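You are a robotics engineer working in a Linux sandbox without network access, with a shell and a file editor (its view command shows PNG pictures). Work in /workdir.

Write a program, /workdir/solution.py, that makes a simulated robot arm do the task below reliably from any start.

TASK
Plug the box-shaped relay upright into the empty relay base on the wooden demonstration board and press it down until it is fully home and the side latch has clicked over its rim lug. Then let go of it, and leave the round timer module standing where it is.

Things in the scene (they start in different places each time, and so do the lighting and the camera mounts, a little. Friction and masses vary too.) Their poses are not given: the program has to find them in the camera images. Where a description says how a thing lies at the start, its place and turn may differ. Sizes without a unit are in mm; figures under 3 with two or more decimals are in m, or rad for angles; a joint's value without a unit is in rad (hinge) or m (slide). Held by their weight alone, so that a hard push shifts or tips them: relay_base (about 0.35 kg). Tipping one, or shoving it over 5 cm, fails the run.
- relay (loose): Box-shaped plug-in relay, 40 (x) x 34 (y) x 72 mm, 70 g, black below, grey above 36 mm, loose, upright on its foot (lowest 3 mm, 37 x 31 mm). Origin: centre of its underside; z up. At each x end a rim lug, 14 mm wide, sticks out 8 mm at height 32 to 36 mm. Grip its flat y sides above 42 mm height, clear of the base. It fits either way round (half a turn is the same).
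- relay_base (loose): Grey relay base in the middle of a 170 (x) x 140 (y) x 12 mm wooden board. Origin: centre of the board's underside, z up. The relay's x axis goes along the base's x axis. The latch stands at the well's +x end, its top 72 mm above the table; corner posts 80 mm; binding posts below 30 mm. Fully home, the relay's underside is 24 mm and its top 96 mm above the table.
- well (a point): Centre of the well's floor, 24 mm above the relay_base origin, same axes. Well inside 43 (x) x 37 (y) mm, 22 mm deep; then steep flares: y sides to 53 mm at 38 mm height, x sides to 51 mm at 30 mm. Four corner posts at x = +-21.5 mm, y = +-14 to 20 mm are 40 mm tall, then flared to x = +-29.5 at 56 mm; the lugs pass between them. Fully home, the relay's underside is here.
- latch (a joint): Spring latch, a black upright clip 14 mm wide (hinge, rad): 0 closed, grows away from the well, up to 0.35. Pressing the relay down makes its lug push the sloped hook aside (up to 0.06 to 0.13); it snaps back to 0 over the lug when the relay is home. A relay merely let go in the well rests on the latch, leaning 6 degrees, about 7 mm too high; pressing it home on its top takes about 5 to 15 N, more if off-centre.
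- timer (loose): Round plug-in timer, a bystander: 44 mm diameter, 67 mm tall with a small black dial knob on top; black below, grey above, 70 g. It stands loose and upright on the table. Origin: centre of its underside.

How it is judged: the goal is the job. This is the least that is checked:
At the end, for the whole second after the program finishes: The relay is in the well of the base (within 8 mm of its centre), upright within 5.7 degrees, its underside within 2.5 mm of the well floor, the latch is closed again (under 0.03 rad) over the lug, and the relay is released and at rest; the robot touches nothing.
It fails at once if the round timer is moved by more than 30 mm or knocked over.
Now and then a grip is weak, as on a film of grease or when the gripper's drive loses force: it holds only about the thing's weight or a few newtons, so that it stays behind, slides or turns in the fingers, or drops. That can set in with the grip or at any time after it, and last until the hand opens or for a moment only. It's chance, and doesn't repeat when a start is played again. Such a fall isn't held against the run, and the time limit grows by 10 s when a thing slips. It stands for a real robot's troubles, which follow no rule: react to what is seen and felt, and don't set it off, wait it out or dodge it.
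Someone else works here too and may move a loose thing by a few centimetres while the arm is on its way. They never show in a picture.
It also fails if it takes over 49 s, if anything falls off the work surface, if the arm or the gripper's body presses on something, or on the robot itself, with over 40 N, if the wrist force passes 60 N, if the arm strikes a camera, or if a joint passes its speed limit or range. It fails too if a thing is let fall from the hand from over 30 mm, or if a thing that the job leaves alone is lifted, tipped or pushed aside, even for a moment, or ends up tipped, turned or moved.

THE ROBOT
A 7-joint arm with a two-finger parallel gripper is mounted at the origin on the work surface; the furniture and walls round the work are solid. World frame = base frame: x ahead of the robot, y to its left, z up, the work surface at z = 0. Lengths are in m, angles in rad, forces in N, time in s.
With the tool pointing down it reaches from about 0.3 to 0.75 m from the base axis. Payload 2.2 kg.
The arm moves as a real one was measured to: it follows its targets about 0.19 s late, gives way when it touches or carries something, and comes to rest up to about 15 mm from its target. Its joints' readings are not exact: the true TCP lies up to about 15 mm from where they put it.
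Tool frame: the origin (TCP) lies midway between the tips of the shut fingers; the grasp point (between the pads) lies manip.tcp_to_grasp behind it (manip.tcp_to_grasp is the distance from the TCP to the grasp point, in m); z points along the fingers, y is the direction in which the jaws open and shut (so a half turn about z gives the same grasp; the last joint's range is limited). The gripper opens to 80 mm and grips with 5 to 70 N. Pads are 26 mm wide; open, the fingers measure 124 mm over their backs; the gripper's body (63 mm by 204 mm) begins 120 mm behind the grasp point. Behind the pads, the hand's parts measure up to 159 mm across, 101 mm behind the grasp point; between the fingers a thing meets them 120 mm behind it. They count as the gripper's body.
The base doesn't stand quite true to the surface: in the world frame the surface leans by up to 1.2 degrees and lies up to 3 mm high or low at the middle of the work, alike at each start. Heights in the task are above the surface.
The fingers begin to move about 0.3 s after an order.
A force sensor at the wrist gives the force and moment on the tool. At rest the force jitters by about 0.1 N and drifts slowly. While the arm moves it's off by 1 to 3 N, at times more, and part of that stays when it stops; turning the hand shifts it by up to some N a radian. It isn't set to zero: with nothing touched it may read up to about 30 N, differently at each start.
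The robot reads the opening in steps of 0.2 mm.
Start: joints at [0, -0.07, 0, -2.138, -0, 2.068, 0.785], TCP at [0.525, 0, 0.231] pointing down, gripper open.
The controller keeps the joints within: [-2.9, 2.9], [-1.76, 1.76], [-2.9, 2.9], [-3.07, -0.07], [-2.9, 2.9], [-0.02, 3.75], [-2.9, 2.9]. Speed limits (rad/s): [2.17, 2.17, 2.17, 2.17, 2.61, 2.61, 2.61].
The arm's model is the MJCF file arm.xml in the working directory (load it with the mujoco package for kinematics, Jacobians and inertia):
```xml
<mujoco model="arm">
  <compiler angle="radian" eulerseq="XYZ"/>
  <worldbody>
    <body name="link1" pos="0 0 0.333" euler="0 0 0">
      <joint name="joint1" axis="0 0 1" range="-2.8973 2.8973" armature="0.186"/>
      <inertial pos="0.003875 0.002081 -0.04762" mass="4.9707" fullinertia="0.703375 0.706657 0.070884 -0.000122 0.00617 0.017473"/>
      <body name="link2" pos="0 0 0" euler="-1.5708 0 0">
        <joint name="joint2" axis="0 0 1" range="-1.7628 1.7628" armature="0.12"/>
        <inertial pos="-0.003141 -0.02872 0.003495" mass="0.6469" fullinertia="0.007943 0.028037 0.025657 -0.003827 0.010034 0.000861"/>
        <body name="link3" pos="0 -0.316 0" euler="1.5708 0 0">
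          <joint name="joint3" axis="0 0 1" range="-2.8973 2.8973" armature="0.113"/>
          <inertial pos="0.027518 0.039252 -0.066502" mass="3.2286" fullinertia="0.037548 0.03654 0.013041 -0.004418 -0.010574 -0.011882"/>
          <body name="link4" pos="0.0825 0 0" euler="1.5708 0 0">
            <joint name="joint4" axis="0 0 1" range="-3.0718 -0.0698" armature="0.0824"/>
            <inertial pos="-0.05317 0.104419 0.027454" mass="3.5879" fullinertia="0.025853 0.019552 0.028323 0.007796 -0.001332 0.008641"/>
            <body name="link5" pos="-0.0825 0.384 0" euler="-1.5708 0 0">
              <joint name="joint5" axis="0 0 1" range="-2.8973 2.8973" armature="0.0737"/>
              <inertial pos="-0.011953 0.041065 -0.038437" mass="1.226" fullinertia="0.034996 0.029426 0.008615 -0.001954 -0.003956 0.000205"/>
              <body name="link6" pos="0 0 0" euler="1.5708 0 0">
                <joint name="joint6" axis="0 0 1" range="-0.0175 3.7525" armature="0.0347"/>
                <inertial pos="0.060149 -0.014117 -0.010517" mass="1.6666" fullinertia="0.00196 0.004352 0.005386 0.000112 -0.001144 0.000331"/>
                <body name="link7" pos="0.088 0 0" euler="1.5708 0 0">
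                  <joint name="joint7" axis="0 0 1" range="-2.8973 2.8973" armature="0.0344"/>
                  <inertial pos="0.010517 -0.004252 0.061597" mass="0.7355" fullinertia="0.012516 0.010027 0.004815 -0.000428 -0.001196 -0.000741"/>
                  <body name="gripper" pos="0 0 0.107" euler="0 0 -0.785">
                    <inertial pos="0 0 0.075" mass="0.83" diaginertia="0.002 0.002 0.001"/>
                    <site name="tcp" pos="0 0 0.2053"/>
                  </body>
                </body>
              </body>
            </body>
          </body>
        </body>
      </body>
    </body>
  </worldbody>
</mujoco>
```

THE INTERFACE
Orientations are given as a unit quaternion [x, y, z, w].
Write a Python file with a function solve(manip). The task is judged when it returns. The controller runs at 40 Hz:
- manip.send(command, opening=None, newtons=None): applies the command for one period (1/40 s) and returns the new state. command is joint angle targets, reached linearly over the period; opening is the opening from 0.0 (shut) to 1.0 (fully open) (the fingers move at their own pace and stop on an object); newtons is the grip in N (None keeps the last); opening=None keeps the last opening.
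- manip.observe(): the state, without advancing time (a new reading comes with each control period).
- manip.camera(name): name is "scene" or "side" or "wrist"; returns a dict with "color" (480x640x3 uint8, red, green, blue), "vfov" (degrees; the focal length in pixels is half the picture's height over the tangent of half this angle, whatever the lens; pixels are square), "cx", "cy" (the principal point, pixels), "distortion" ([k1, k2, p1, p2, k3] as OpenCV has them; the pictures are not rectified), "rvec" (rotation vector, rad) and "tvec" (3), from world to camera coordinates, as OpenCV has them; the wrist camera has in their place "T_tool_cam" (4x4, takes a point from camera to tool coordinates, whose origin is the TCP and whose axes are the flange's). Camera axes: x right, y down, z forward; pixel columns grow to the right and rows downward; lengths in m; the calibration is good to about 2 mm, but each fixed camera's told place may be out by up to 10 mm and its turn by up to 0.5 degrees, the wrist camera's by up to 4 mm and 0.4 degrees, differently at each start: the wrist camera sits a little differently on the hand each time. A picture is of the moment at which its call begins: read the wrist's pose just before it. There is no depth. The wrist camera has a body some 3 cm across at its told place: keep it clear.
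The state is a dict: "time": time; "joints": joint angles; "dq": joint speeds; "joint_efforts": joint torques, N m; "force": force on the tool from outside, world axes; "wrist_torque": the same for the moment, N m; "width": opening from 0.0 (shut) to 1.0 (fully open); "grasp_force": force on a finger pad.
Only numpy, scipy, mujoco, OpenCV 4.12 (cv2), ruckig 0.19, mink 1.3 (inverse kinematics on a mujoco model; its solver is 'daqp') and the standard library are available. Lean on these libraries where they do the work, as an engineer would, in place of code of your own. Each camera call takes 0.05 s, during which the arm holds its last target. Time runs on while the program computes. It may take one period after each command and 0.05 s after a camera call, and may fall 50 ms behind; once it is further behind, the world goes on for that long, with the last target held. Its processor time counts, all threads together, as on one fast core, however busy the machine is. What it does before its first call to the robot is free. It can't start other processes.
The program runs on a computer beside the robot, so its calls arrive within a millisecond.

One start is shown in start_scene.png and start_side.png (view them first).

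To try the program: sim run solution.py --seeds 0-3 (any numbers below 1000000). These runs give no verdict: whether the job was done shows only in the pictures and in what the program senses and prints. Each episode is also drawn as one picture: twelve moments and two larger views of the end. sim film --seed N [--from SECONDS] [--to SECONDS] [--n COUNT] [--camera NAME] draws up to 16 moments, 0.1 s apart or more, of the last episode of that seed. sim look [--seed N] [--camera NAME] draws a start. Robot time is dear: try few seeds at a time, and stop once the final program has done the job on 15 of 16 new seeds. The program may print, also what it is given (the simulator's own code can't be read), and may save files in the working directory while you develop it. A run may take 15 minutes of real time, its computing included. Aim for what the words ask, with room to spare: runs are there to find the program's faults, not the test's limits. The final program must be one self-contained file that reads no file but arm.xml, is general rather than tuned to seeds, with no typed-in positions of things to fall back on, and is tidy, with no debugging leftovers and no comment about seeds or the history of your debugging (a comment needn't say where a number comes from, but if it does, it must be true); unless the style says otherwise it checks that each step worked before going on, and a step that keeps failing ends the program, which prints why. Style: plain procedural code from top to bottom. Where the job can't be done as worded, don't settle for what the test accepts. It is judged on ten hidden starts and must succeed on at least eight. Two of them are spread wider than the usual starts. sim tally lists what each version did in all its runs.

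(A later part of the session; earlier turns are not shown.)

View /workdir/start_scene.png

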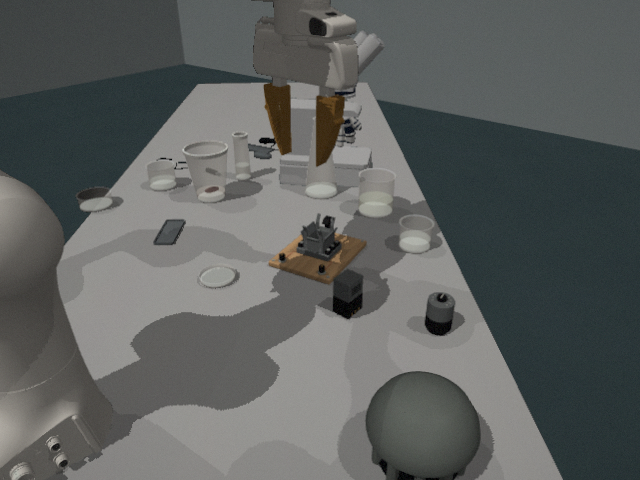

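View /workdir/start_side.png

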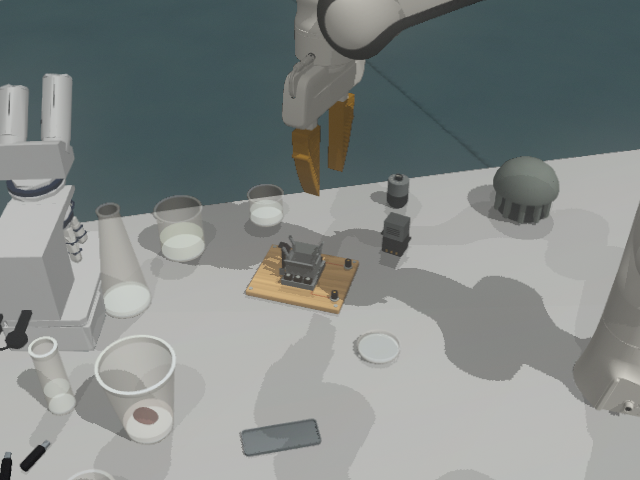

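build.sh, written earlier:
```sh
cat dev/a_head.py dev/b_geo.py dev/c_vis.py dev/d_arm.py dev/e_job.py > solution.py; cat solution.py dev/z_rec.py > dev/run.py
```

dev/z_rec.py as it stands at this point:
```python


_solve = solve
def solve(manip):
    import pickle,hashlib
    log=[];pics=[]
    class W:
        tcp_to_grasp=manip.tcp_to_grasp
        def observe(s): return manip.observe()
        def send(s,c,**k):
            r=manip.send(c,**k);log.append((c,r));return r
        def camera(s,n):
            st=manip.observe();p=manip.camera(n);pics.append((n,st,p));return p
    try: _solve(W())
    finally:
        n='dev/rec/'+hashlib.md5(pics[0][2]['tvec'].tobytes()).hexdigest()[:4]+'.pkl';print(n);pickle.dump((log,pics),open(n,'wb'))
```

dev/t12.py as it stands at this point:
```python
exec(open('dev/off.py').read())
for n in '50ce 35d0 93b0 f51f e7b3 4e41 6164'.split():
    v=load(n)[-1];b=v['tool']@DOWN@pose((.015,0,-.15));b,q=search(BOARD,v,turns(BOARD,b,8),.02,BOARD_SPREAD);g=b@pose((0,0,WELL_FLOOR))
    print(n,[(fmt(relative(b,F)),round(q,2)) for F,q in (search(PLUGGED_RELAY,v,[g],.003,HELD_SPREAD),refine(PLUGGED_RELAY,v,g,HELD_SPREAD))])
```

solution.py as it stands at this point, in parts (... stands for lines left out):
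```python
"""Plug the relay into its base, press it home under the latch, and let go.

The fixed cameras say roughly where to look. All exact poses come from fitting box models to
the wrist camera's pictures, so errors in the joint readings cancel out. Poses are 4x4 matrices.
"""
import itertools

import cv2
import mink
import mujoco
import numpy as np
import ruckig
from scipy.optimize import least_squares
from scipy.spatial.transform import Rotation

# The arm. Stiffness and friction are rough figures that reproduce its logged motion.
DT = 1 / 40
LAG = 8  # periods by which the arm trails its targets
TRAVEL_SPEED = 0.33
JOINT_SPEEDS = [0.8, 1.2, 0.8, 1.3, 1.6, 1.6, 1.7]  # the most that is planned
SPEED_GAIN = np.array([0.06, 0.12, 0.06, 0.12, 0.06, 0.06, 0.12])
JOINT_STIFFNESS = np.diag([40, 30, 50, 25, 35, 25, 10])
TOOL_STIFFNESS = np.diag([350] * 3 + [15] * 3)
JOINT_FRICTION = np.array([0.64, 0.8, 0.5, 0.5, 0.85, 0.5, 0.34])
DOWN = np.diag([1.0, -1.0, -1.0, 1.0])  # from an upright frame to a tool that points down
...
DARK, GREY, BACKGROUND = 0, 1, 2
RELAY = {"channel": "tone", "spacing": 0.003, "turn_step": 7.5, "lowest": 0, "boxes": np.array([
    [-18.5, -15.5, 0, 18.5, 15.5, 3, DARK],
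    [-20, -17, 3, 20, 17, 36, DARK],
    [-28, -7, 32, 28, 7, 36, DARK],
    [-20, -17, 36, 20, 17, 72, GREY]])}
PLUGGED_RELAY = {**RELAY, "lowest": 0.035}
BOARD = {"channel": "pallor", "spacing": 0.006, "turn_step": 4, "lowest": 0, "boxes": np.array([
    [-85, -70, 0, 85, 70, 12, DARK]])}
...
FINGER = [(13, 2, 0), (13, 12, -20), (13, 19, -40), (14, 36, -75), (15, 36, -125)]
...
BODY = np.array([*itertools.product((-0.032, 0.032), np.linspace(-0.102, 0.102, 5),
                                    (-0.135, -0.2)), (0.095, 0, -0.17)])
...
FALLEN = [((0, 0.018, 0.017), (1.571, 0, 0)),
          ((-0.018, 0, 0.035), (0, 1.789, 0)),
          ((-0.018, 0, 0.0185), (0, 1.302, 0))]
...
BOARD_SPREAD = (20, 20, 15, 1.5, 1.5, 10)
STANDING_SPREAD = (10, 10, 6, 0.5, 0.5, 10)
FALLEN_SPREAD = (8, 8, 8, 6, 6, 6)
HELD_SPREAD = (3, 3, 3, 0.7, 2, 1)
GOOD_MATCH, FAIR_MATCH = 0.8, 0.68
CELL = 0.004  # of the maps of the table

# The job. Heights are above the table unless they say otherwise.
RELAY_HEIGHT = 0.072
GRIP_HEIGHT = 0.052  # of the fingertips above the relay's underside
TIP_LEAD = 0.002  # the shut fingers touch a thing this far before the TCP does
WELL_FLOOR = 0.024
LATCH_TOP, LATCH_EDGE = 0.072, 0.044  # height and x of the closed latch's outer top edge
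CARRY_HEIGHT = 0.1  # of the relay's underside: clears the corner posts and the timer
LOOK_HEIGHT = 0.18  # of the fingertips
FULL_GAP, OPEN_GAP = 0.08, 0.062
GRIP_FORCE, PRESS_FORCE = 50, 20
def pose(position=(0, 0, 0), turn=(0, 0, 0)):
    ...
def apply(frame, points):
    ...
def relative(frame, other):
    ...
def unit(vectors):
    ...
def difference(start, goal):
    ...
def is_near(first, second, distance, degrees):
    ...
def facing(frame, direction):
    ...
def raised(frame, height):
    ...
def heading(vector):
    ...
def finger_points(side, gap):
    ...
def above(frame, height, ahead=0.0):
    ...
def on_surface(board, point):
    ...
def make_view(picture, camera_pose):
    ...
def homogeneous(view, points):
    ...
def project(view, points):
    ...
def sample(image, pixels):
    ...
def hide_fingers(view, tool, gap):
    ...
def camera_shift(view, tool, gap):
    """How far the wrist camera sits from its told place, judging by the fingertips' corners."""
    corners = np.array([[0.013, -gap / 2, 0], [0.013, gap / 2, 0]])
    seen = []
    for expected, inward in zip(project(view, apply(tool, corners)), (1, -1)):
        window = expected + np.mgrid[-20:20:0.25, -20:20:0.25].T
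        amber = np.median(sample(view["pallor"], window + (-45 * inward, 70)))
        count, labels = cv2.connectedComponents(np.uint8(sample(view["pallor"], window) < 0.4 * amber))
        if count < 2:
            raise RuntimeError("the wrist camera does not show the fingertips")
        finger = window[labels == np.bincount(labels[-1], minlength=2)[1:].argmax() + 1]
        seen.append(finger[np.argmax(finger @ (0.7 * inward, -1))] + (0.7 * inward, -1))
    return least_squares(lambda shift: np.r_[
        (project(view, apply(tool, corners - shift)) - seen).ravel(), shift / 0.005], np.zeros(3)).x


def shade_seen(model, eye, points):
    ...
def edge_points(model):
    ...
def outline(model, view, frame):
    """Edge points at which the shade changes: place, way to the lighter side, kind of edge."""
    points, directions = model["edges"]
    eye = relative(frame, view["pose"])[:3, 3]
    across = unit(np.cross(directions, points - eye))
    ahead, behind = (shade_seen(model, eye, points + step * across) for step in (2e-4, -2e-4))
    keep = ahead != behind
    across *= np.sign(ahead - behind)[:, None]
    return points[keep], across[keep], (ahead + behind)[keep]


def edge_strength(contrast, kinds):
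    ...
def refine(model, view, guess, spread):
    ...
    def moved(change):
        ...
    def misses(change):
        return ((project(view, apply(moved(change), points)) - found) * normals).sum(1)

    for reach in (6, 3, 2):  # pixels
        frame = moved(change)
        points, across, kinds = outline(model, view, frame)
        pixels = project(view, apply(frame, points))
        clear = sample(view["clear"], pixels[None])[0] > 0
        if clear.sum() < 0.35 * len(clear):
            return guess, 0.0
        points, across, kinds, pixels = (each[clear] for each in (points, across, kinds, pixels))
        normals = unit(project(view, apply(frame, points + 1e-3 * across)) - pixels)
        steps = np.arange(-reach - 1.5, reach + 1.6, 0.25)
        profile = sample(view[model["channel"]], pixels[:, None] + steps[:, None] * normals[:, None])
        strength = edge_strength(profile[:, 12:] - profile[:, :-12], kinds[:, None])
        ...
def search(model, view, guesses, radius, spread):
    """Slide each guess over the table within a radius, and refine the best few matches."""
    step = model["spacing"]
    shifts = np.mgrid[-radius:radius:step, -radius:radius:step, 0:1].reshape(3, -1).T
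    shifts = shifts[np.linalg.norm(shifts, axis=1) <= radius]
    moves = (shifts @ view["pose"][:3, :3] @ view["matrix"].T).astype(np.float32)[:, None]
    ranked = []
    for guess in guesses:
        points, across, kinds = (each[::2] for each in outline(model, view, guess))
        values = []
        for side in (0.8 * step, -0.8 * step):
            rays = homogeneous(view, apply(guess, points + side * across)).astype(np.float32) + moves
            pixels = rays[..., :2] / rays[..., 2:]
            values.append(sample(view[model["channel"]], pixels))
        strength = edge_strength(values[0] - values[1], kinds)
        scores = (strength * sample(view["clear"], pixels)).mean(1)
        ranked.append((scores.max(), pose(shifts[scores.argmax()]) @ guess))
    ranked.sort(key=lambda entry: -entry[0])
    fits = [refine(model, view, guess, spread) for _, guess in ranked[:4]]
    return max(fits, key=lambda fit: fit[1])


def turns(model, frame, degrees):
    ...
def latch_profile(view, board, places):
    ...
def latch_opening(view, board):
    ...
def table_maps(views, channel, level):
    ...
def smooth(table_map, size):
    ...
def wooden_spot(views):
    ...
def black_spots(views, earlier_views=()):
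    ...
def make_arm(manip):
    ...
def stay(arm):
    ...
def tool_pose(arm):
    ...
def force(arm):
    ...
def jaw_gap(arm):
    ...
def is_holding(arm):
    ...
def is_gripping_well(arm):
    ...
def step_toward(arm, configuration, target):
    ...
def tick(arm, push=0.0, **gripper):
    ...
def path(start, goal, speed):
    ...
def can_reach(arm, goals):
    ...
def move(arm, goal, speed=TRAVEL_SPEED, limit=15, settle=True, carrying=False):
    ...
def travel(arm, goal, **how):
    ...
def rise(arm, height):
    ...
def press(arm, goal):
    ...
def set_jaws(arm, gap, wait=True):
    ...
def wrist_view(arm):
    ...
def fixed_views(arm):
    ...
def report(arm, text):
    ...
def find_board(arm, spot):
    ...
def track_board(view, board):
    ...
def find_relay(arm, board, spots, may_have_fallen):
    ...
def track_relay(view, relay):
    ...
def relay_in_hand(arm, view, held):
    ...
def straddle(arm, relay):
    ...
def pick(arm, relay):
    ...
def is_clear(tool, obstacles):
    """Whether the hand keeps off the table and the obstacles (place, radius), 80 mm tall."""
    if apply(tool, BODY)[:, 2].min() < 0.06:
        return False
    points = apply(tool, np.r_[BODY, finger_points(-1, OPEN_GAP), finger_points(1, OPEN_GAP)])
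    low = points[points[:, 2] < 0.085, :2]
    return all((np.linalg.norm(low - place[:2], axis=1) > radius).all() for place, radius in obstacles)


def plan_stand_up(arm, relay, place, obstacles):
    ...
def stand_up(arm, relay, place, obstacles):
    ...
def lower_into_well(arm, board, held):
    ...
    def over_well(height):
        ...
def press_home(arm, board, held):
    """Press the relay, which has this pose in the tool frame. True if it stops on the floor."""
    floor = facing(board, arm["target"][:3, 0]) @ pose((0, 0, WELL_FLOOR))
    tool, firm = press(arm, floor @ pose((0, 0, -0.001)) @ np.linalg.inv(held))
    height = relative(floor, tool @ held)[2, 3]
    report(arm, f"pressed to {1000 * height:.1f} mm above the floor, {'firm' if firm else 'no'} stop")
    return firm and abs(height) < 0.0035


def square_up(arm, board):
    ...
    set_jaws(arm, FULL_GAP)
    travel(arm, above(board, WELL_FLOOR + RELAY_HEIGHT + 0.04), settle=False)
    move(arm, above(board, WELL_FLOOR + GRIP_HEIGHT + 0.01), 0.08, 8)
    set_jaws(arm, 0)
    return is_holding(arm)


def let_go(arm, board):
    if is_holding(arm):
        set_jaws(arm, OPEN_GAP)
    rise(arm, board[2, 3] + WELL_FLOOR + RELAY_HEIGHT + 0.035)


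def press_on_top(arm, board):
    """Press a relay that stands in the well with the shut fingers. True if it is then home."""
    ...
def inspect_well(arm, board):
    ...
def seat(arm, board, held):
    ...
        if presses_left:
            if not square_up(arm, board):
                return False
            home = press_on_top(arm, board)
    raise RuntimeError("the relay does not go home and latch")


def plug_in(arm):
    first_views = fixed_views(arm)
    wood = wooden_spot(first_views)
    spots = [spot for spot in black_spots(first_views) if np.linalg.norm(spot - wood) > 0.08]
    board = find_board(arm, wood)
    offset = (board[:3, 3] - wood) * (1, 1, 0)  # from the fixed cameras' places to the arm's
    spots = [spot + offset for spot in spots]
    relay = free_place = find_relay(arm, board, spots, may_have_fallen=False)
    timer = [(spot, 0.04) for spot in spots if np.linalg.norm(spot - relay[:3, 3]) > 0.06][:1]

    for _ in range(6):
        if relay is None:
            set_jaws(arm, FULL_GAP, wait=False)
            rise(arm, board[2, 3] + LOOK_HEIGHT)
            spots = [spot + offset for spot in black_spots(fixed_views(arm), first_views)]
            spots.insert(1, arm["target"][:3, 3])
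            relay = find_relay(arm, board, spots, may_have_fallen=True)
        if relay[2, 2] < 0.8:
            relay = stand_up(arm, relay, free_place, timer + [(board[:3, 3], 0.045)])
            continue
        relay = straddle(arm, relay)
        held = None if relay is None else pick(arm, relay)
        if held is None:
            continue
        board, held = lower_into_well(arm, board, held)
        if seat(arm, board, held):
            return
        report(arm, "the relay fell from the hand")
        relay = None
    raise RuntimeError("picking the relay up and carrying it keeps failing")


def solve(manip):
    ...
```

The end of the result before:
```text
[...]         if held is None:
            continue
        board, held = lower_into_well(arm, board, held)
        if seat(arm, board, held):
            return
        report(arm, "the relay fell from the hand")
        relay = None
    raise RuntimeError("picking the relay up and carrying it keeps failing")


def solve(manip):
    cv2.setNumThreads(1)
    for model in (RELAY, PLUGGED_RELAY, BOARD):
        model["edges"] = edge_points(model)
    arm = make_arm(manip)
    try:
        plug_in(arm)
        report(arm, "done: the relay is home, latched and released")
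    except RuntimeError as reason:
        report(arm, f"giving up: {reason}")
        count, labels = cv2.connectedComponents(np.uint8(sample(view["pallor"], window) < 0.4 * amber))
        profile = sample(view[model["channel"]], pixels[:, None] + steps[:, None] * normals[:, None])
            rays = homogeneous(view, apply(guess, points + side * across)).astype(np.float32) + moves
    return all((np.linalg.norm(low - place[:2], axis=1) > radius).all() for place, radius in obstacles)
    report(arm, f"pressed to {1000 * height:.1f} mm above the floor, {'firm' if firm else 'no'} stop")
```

```bash
cd /workdir; python - <<'E'
import pickle
log,p=pickle.load(open('dev/rec/6164.pkl','rb'))
print([(round(s['time'],2),round(s['width']*80,1),round(s['grasp_force'],1)) for c,s in log[::3] if 7<s['time']<9.5])
exec(open('dev/ed.py').read())
ed('c_vis','-20:20:0.25, -20:20:0.25','-26:26:0.25, -26:26:0.25',
'''        count, labels = cv2.connectedComponents(np.uint8(sample(view["pallor"], window) < 0.4 * amber))
''','''        coloured = sample(view["pallor"], window) < 0.4 * amber
        count, labels = cv2.connectedComponents(coloured.astype(np.uint8))
''','''        seen.append(finger[np.argmax(finger @ (0.7 * inward, -1))] + (0.7 * inward, -1))
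    return least_squares(lambda shift: np.r_[
        (project(view, apply(tool, corners - shift)) - seen).ravel(), shift / 0.005], np.zeros(3)).x
''','''        tipward = (0.7 * inward, -1)
        seen.append(finger[np.argmax(finger @ tipward)] + tipward)  # blur rounds the corner off

    def misses(shift):
        return np.r_[(project(view, apply(tool, corners - shift)) - seen).ravel(), shift / 0.005]

    return least_squares(misses, np.zeros(3)).x
''','''        profile = sample(view[model["channel"]], pixels[:, None] + steps[:, None] * normals[:, None])
''','''        crossings = pixels[:, None] + steps[:, None] * normals[:, None]
        profile = sample(view[model["channel"]], crossings)
''','''            rays = homogeneous(view, apply(guess, points + side * across)).astype(np.float32) + moves
''','''            rays = np.float32(homogeneous(view, apply(guess, points + side * across))) + moves
''','place, way to the lighter side, kind of edge.','place, way to the lighter side, sum of shades.')
ed('e_job','''    return all((np.linalg.norm(low - place[:2], axis=1) > radius).all() for place, radius in obstacles)''','''    return all((np.linalg.norm(low - place[:2], axis=1) > radius).all()
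               for place, radius in obstacles)''',
'''f"pressed to {1000 * height:.1f} mm above the floor, {'firm' if firm else 'no'} stop"''','''f"pressed to {1000 * height:.1f} mm from home, {'firm' if firm else 'no'} stop"''','< 0.009:','< 0.011:',
'def let_go(arm, board):\n','def let_go(arm, board):\n    """Open the jaws if they hold the relay, and rise clear of its top."""\n',
'def plug_in(arm):\n','def plug_in(arm):\n    """The whole job. Raises RuntimeError with the reason if a step keeps failing."""\n')
ed('a_head','so errors in the joint readings cancel out. Poses are 4x4 matrices.','so errors in the joint readings largely cancel out.\nPoses are 4x4 matrices.',
'Stiffness and friction are rough figures that reproduce its logged motion.','Stiffness and friction are rough figures, used to offset its targets against friction.',
'touch a thing this far','touch a thing about this far')
E
sh dev/build.sh; awk 'length>100' solution.py; sed -n '/^# -* the arm/,/^def wrist_view/p' solution.py | head -150; sim run solution.py --seeds 100-107
```

```text
[(7.07, 62.1, 0.0), (7.14, 62.1, 0.0), (7.22, 62.1, 0.0), (7.29, 62.1, 0.0), (7.37, 59.8, 0.0), (7.44, 53.6, 0.0), (7.52, 46.3, 0.0), (7.59, 39.0, 0.0), (7.67, 31.7, 33.0), (7.74, 31.5, 50.0), (7.82, 31.5, 50.0), (7.89, 33.2, 6.4), (7.97, 33.7, 2.3), (8.04, 33.7, 2.2), (8.12, 33.7, 2.2), (8.19, 33.7, 2.2), (8.27, 33.5, 2.2), (8.34, 33.5, 2.2), (8.42, 33.2, 2.2), (8.49, 33.2, 2.2), (8.57, 33.2, 2.2), (8.69, 33.5, 2.2), (8.77, 33.5, 2.2), (8.84, 33.5, 2.2), (8.92, 33.5, 2.2), (8.99, 33.5, 2.2), (9.07, 33.5, 2.2), (9.14, 33.5, 2.2), (9.22, 33.7, 2.2), (9.29, 33.7, 2.2), (9.37, 33.7, 2.2), (9.44, 33.7, 2.2)]
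# ---------------------------------------------------------------- the arm

def make_arm(manip):
    """Everything that the steps share: the robot, its model and the tracking loop's memory."""
    model = mujoco.MjModel.from_xml_path("arm.xml")
    arm = {"manip": manip, "planned": mink.Configuration(model), "read": mink.Configuration(model),
           "reach": mink.FrameTask("tcp", "site", position_cost=1.0, orientation_cost=0.3),
           "posture": mink.PostureTask(model, cost=0.003, gain=0.02),
           "limits": [mink.ConfigurationLimit(model, min_distance_from_limits=0.08),
                      mink.VelocityLimit(model, {f"joint{i + 1}": speed
                                                 for i, speed in enumerate(JOINT_SPEEDS)})],
           "camera_shift": np.zeros(3)}
    arm["posture"].set_target(manip.observe()["joints"])
    stay(arm)
    return arm


def stay(arm):
    """Drop the plan and take the place where the arm is as its target."""
    joints = arm["manip"].observe()["joints"]
    arm["planned"].update(joints)
    arm.update(target=tool_pose(arm), past=[joints] * (LAG + 2), integral=np.zeros(7))


def tool_pose(arm):
    arm["read"].update(arm["manip"].observe()["joints"])
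    return arm["read"].get_transform_frame_to_world("tcp", "site").as_matrix()


def force(arm):
    return arm["manip"].observe()["force"]


def jaw_gap(arm):
    return arm["manip"].observe()["width"] * FULL_GAP


def is_holding(arm):
    """Whether something keeps the closed jaws apart."""
    return jaw_gap(arm) > 0.025


def is_gripping_well(arm):
    """Whether the jaws press firmly on the relay's flat sides."""
    return 0.028 < jaw_gap(arm) < 0.036 and arm["manip"].observe()["grasp_force"] > GRIP_FORCE / 2


def step_toward(arm, configuration, target):
    """Advance the model by one period toward a tool pose. Returns the joint speeds."""
    arm["reach"].set_target(mink.SE3.from_matrix(target))
    tasks = [arm["reach"], arm["posture"]]
    speed = mink.solve_ik(configuration, tasks, DT, "daqp", damping=1e-5, limits=arm["limits"])
    configuration.integrate_inplace(speed, DT)
    return speed


def tick(arm, push=0.0, **gripper):
    """One period of tracking arm["target"], against joint friction; push (N) is added downward."""
    planned, state = arm["planned"], arm["manip"].observe()
    speed = step_toward(arm, planned, arm["target"])
    past = arm["past"] = arm["past"][1:] + [planned.q]
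    error = past[1] - state["joints"]
    speed_error = (past[2] - past[0]) / (2 * DT) - state["dq"]
    arm["integral"] = np.clip(arm["integral"] + DT * np.clip(error, -0.004, 0.004), -0.01, 0.01)
    jacobian = np.zeros((6, 7))
    mujoco.mj_jacSite(planned.model, planned.data, jacobian[:3], jacobian[3:], 0)
    stiffness = JOINT_STIFFNESS + jacobian.T @ TOOL_STIFFNESS @ jacobian
    torque = JOINT_FRICTION * np.tanh((LAG * DT * speed + error) / 0.0015) - push * jacobian[2]
    feedback = error + SPEED_GAIN * speed_error + arm["integral"]
    return arm["manip"].send(planned.q + feedback + np.linalg.solve(stiffness, torque), **gripper)


def path(start, goal, speed):
    """Poses along a smooth straight move, one a period. The camera never swings past the back."""
    shift, swing = goal[:3, 3] - start[:3, 3], heading(goal[:, 0]) - heading(start[:, 0])
    tilt = difference(start, pose(turn=(0, 0, -swing)) @ goal)[3:]
    scale = np.linalg.norm(np.r_[shift, 0.28 * swing, 0.35 * tilt]) + 1e-4
    request, trajectory = ruckig.InputParameter(1), ruckig.Trajectory(1)
    request.target_position = [scale]
    request.max_velocity, request.max_acceleration, request.max_jerk = [speed], [0.8], [12 * speed]
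    ruckig.Ruckig(1).calculate(request, trajectory)
    for time in np.arange(DT, trajectory.duration + DT, DT):
        part = trajectory.at_time(min(time, trajectory.duration))[0][0] / scale
        yield (pose(start[:3, 3] + part * shift, (0, 0, part * swing)) @ pose(turn=part * tilt)
               @ pose(-start[:3, 3]) @ start)


def can_reach(arm, goals):
    """Whether the arm's model can follow straight moves through the goals."""
    trial, start = mink.Configuration(arm["planned"].model, arm["planned"].q), arm["target"]
    for goal in goals:
        for target in list(path(start, goal, TRAVEL_SPEED)) + [goal] * LAG:
            step_toward(arm, trial, target)
        start = trial.get_transform_frame_to_world("tcp", "site").as_matrix()
        if not is_near(start, goal, 0.001, 1):
            return False
    return True


def move(arm, goal, speed=TRAVEL_SPEED, limit=15, settle=True, carrying=False):
    """Move in a straight line. False if stopped by a force over limit; a lost load ends it too."""
    unloaded = force(arm)
    targets = list(path(arm["target"], goal, speed))
    for count, target in enumerate(targets + [goal] * (3 * LAG if settle else 0)):
        arm["target"] = target
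        blocked = np.linalg.norm(tick(arm)["force"] - unloaded) > limit
        if blocked or (carrying and not is_holding(arm)):
            stay(arm)
            return not blocked
        if count > len(targets) + LAG and is_near(tool_pose(arm), goal, 0.001, 0.5):
            break
    return True


def travel(arm, goal, **how):
    """A move on which nothing should be touched."""
    if not move(arm, goal, limit=25, **how):
        raise RuntimeError("the hand ran into something")


def rise(arm, height):
    """Go straight up until the fingertips are at least so high."""
    travel(arm, raised(arm["target"], max(height - arm["target"][2, 3], 0)), settle=False)


def press(arm, goal):
    """Creep to the goal and lean on what is there. Returns the tool's pose and whether it held."""
    unloaded, loads, push, firm = force(arm), [0] * 5, 0.0, False
    targets = list(path(arm["target"], goal, 0.016)) + [goal] * LAG
    while push < 1.5 * PRESS_FORCE and not firm and tool_pose(arm)[2, 3] > goal[2, 3] - 0.004:
        if targets:
            arm["target"] = targets.pop(0)
        else:
            push += 0.7
        loads.append(np.linalg.norm(tick(arm, push)["force"] - unloaded))
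        firm = np.median(loads[-5:]) > PRESS_FORCE
    reached = tool_pose(arm)
    stay(arm)
    return reached, firm


def set_jaws(arm, gap, wait=True):
    tick(arm, opening=gap / FULL_GAP, newtons=GRIP_FORCE)
    gaps = []
    while wait and len(gaps) < 80:
        tick(arm)
        gaps.append(jaw_gap(arm))
        if abs(gaps[-1] - gap) < 0.002 or (len(gaps) > 20 and np.ptp(gaps[-6:]) < 0.0003):
            break

seed 100: ran (20.12 s, 0.35 s of it while the program computed)
  peaks (forces smoothed over 0.04 s; joint_speed as a share of its limit): {'wrist_N': 22.44, 'joint_speed': 0.39}
  printed:
      2.0 s: board at [0.629 0.135 0.005], match 1.00
      3.7 s: relay at [ 0.525 -0.011 -0.001], match 0.97
     16.5 s: pressed to 0.1 mm from home, firm stop
     18.8 s: relay in the well: match 0.90; latch stands out -0.7 mm
     18.8 s: done: the relay is home, latched and released
seed 101: ran (22.87 s, 0.37 s of it while the program computed)
  peaks (forces smoothed over 0.04 s; joint_speed as a share of its limit): {'wrist_N': 22.86, 'joint_speed': 0.43}
  printed:
      1.9 s: board at [0.592 0.105 0.005], match 1.00
      4.7 s: relay at [ 0.482 -0.349 -0.007], match 0.99
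     18.9 s: pressed to -0.8 mm from home, firm stop
     21.6 s: relay in the well: match 0.79; latch stands out -0.2 mm
     21.6 s: done: the relay is home, latched and released
seed 102: stopped at 49.00 s: out of time (49.0 s, 0.81 s of it while the program computed)
  peaks (forces smoothed over 0.04 s; joint_speed as a share of its limit): {'wrist_N': 12.33, 'joint_speed': 0.46}; upsets: ['relay was moved 26 mm at 2.2 s']
  printed:
      1.4 s: board at [0.607 0.014 0.003], match 1.00
      3.6 s: relay at [ 0.543 -0.204 -0.003], match 0.88
      7.3 s: the relay is not where the hand was heading
      9.6 s: the relay is not where the hand was heading
     12.1 s: the relay is not where the hand was heading
     14.5 s: the relay is not where the hand was heading
     18.0 s: relay at [ 0.543 -0.203 -0.005], match 0.91
     21.9 s: the relay is not where the hand was heading
     24.1 s: the relay is not where the hand was heading
     26.3 s: the relay is not where the hand was heading
     28.8 s: the relay is not where the hand was heading
     32.4 s: relay at [ 0.543 -0.203 -0.004], match 0.88
     36.2 s: the relay is not where the hand was heading
     38.8 s: the relay is not where the hand was heading
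     41.2 s: the relay is not where the hand was heading
     43.8 s: the relay is not where the hand was heading
     47.4 s: relay at [ 0.543 -0.203 -0.004], match 0.89
seed 103: ran (23.13 s, 0.66 s of it while the program computed)
  peaks (forces smoothed over 0.04 s; joint_speed as a share of its limit): {'wrist_N': 22.46, 'joint_speed': 0.33}; upsets: ['relay was moved 18 mm at 3.9 s']
  printed:
      3.0 s: board at [ 0.623  0.014 -0.006], match 1.00
      5.5 s: relay at [ 0.45  -0.286 -0.017], match 0.85
     19.5 s: pressed to -0.2 mm from home, firm stop
     21.8 s: relay in the well: match 0.73; latch stands out -0.5 mm
     21.8 s: done: the relay is home, latched and released
seed 104: ran (23.09 s, 0.37 s of it while the program computed)
  peaks (forces smoothed over 0.04 s; joint_speed as a share of its limit): {'wrist_N': 22.39, 'joint_speed': 0.43}
  printed:
      2.0 s: board at [0.638 0.148 0.006], match 1.00
      4.5 s: relay at [ 0.449 -0.181 -0.004], match 0.94
     19.1 s: pressed to 0.1 mm from home, firm stop
     21.8 s: relay in the well: match 0.85; latch stands out -0.5 mm
     21.8 s: done: the relay is home, latched and released
seed 105: ran (29.07 s, 0.37 s of it while the program computed)
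  peaks (forces smoothed over 0.04 s; joint_speed as a share of its limit): {'wrist_N': 22.58, 'joint_speed': 0.39}; upsets: ['relay was moved 29 mm at 4.0 s']
  printed:
      2.1 s: board at [0.582 0.196 0.007], match 1.00
      5.1 s: relay at [ 0.5   -0.292 -0.006], match 0.98
     10.2 s: the grip did not hold
     25.1 s: pressed to -0.5 mm from home, firm stop
     27.8 s: relay in the well: match 0.68; latch stands out -0.2 mm
     27.8 s: done: the relay is home, latched and released
seed 106: ran (22.9 s, 0.5 s of it while the program computed)
  peaks (forces smoothed over 0.04 s; joint_speed as a share of its limit): {'wrist_N': 22.75, 'joint_speed': 0.25}
  printed:
      3.5 s: board at [ 0.571  0.173 -0.001], match 1.00
      6.2 s: relay at [ 0.575 -0.181 -0.003], match 0.88
     18.9 s: pressed to -0.5 mm from home, firm stop
     21.6 s: relay in the well: match 0.88; latch stands out -0.7 mm
     21.6 s: done: the relay is home, latched and released
seed 107: ran (22.04 s, 0.34 s of it while the program computed)
  peaks (forces smoothed over 0.04 s; joint_speed as a share of its limit): {'wrist_N': 22.56, 'joint_speed': 0.46}
  printed:
      1.7 s: board at [0.617 0.052 0.004], match 1.00
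      4.3 s: relay at [ 0.409 -0.327 -0.009], match 0.86
     18.4 s: pressed to 0.0 mm from home, firm stop
     20.7 s: relay in the well: match 0.94; latch stands out -0.2 mm
     20.7 s: done: the relay is home, latched and released
seed 100 drawn, picture: /workdir/pics/film_37_100.png
seed 101 drawn, picture: /workdir/pics/film_37_101.png
seed 102 drawn, picture: /workdir/pics/film_37_102.png
seed 103 drawn, picture: /workdir/pics/film_37_103.png
seed 104 drawn, picture: /workdir/pics/film_37_104.png
seed 105 drawn, picture: /workdir/pics/film_37_105.png
seed 106 drawn, picture: /workdir/pics/film_37_106.png
seed 107 drawn, picture: /workdir/pics/film_37_107.png
8 run
```

```bash
cd /workdir; sed 's/r=manip.send(c,\*\*k);log/r=manip.send(c,**k);assert r["time"]<(7.6 if len(pics)<6 or abs(pics[5][1]["time"])>4 else 3.6);log/' dev/run.py > dev/short.py; sim run dev/short.py --seeds 102,103,106 | grep -v '^   *File\|^      '
```

View /workdir/pics/film_37_102.png

```text
seed 102: stopped at 7.62 s: the program stopped with an error, or used up its computing time (7.62 s, 0.24 s of it while the program computed)
  peaks (forces smoothed over 0.04 s; joint_speed as a share of its limit): {'wrist_N': 10.16, 'joint_speed': 0.43}; upsets: ['relay was moved 26 mm at 2.2 s']
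  printed:
    Traceback (most recent call last):
    AssertionError
    dev/rec/6c6d.pkl
seed 103: stopped at 3.61 s: the program stopped with an error, or used up its computing time (3.61 s, 0.16 s of it while the program computed)
  peaks (forces smoothed over 0.04 s; joint_speed as a share of its limit): {'wrist_N': 1.71, 'joint_speed': 0.26}
  printed:
    Traceback (most recent call last):
    AssertionError
    dev/rec/1fb8.pkl
seed 106: stopped at 3.61 s: the program stopped with an error, or used up its computing time (3.61 s, 0.16 s of it while the program computed)
  peaks (forces smoothed over 0.04 s; joint_speed as a share of its limit): {'wrist_N': 1.63, 'joint_speed': 0.23}
  printed:
    Traceback (most recent call last):
    AssertionError
    dev/rec/8651.pkl
seed 102 drawn, picture: /workdir/pics/film_40_102.png
seed 103 drawn, picture: /workdir/pics/film_40_103.png
seed 106 drawn, picture: /workdir/pics/film_40_106.png
3 run
```

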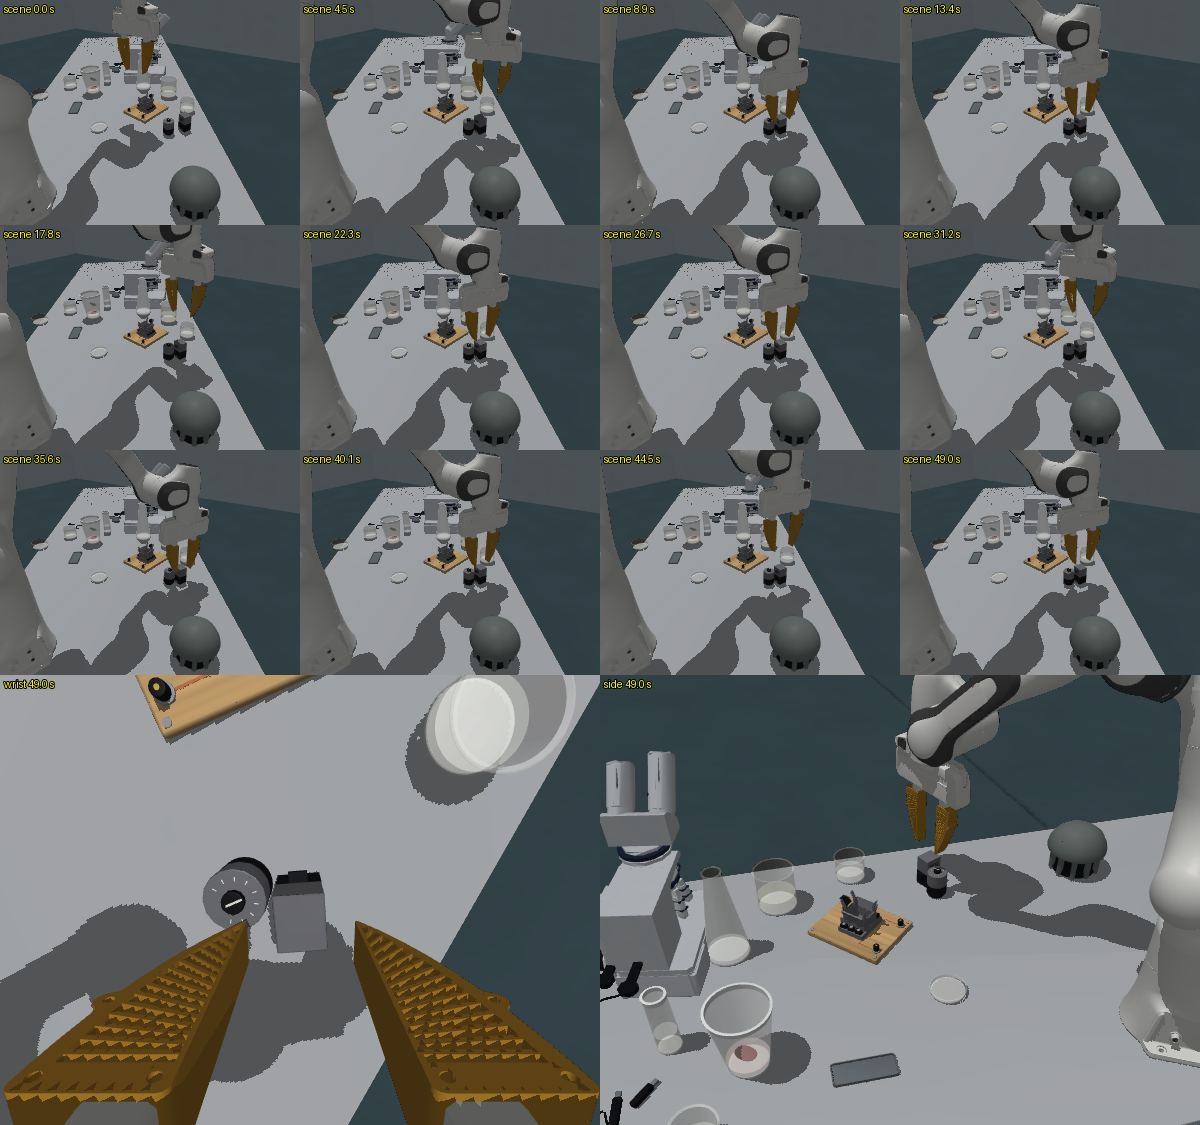

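```bash
cd /workdir; cat > dev/t13.py <<'E'
exec(open('dev/off.py').read())
rows=[]
for f in sorted(glob.glob('dev/rec/*')):
    log,pics=pickle.load(open(f,'rb'));o=[]
    for n,s,w in pics:
        if n!='wrist' or s['width']<.99:continue
        T=np.eye(4);v=make_view(w,w['T_tool_cam']);o.append(camera_shift(v,T,s['width']*.08)*1e3)
        if len(o)==1 and f[8:12] in('1fb8','8651'): rows.append(np.hstack([w['color'][240:340,190:450,::-1],cv2.cvtColor((v['pallor'][240:340,190:450]*80+200).clip(0,255).astype(np.uint8),8)]))
    print(f,*o[:6])
cv2.imwrite('dev/a.png',cv2.resize(np.vstack(rows),None,fx=3.5,fy=3.5,interpolation=0))
E
python dev/t13.py
```

View /workdir/dev/a.png

```text
dev/rec/1fb8.pkl [-1.7  0.7 12.4] [-1.1  0.3 11.1] [-1.1  0.2 10.8] [-0.9  0.2 10.9]
dev/rec/35d0.pkl [-1.8  0.2 -1.2] [-1.8  0.1 -1.2] [-1.8  0.1 -1.5] [-1.7  0.1 -1.7] [-2.   0.1 -1. ] [-2. -0. -1.]
dev/rec/3d77.pkl [-0.5  1.   1.6] [-0.8  1.   2.3] [-0.6  0.9  1.5] [  2.1   7.7 -26.7]
dev/rec/4e41.pkl [0.1 1.2 1.5] [-0.1  1.3  1.7] [0.1 1.3 1.2] [0.1 1.2 1.2] [  5.9  -0.3 -65.6] [  6.   -0.3 -65.8]
dev/rec/50ce.pkl [-1.3 -0.   2.7] [-1.3 -0.   2.7] [-1.4 -0.1  2.9] [  5.9  -0.3 -65.6]
dev/rec/6164.pkl [-1.4 -1.6  3.1] [-1.4 -1.6  3.1] [-1.5 -1.6  2.9] [  1.1  -8.3 -24.5]
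dev/rec/6bd9.pkl [ 1.1 -0.9  2. ] [ 1.2 -0.9  1.8]
dev/rec/6c6d.pkl [-2.8  0.5 -2.3] [-2.5  0.6 -2.8] [-2.8  0.4 -2. ]
dev/rec/8651.pkl [ 1.2  0.8 13.9] [-1.5 -0.5 18.6] [-2.2  1.2  8.8] [-2.3  1.   9.5]
dev/rec/93b0.pkl [ 2.  -0.8  0.4] [ 1.8 -0.6  0.9] [ 1.6 -0.7  1.1] [  3.9  -7.5 -28.4]
dev/rec/bf77.pkl [0.7 2.7 1.4] [0.7 2.7 1.4] [0.5 2.7 1.6] [0.6 2.6 1.6]
dev/rec/e7b3.pkl [-0.7 -1.   3.6] [-0.5 -1.1  3.2] [-0.6 -1.2  3.4] [-0.6 -1.2  3.4] [-0.7 -1.1  3.6] [  1.8  -8.2 -25.2]
dev/rec/f51f.pkl [-3.9 -1.2 -0.5] [-3.9 -1.1 -0.7] [-3.7 -1.  -0.9] [-4.  -1.1 -0.2] [  0.1  -7.9 -27.5]
```

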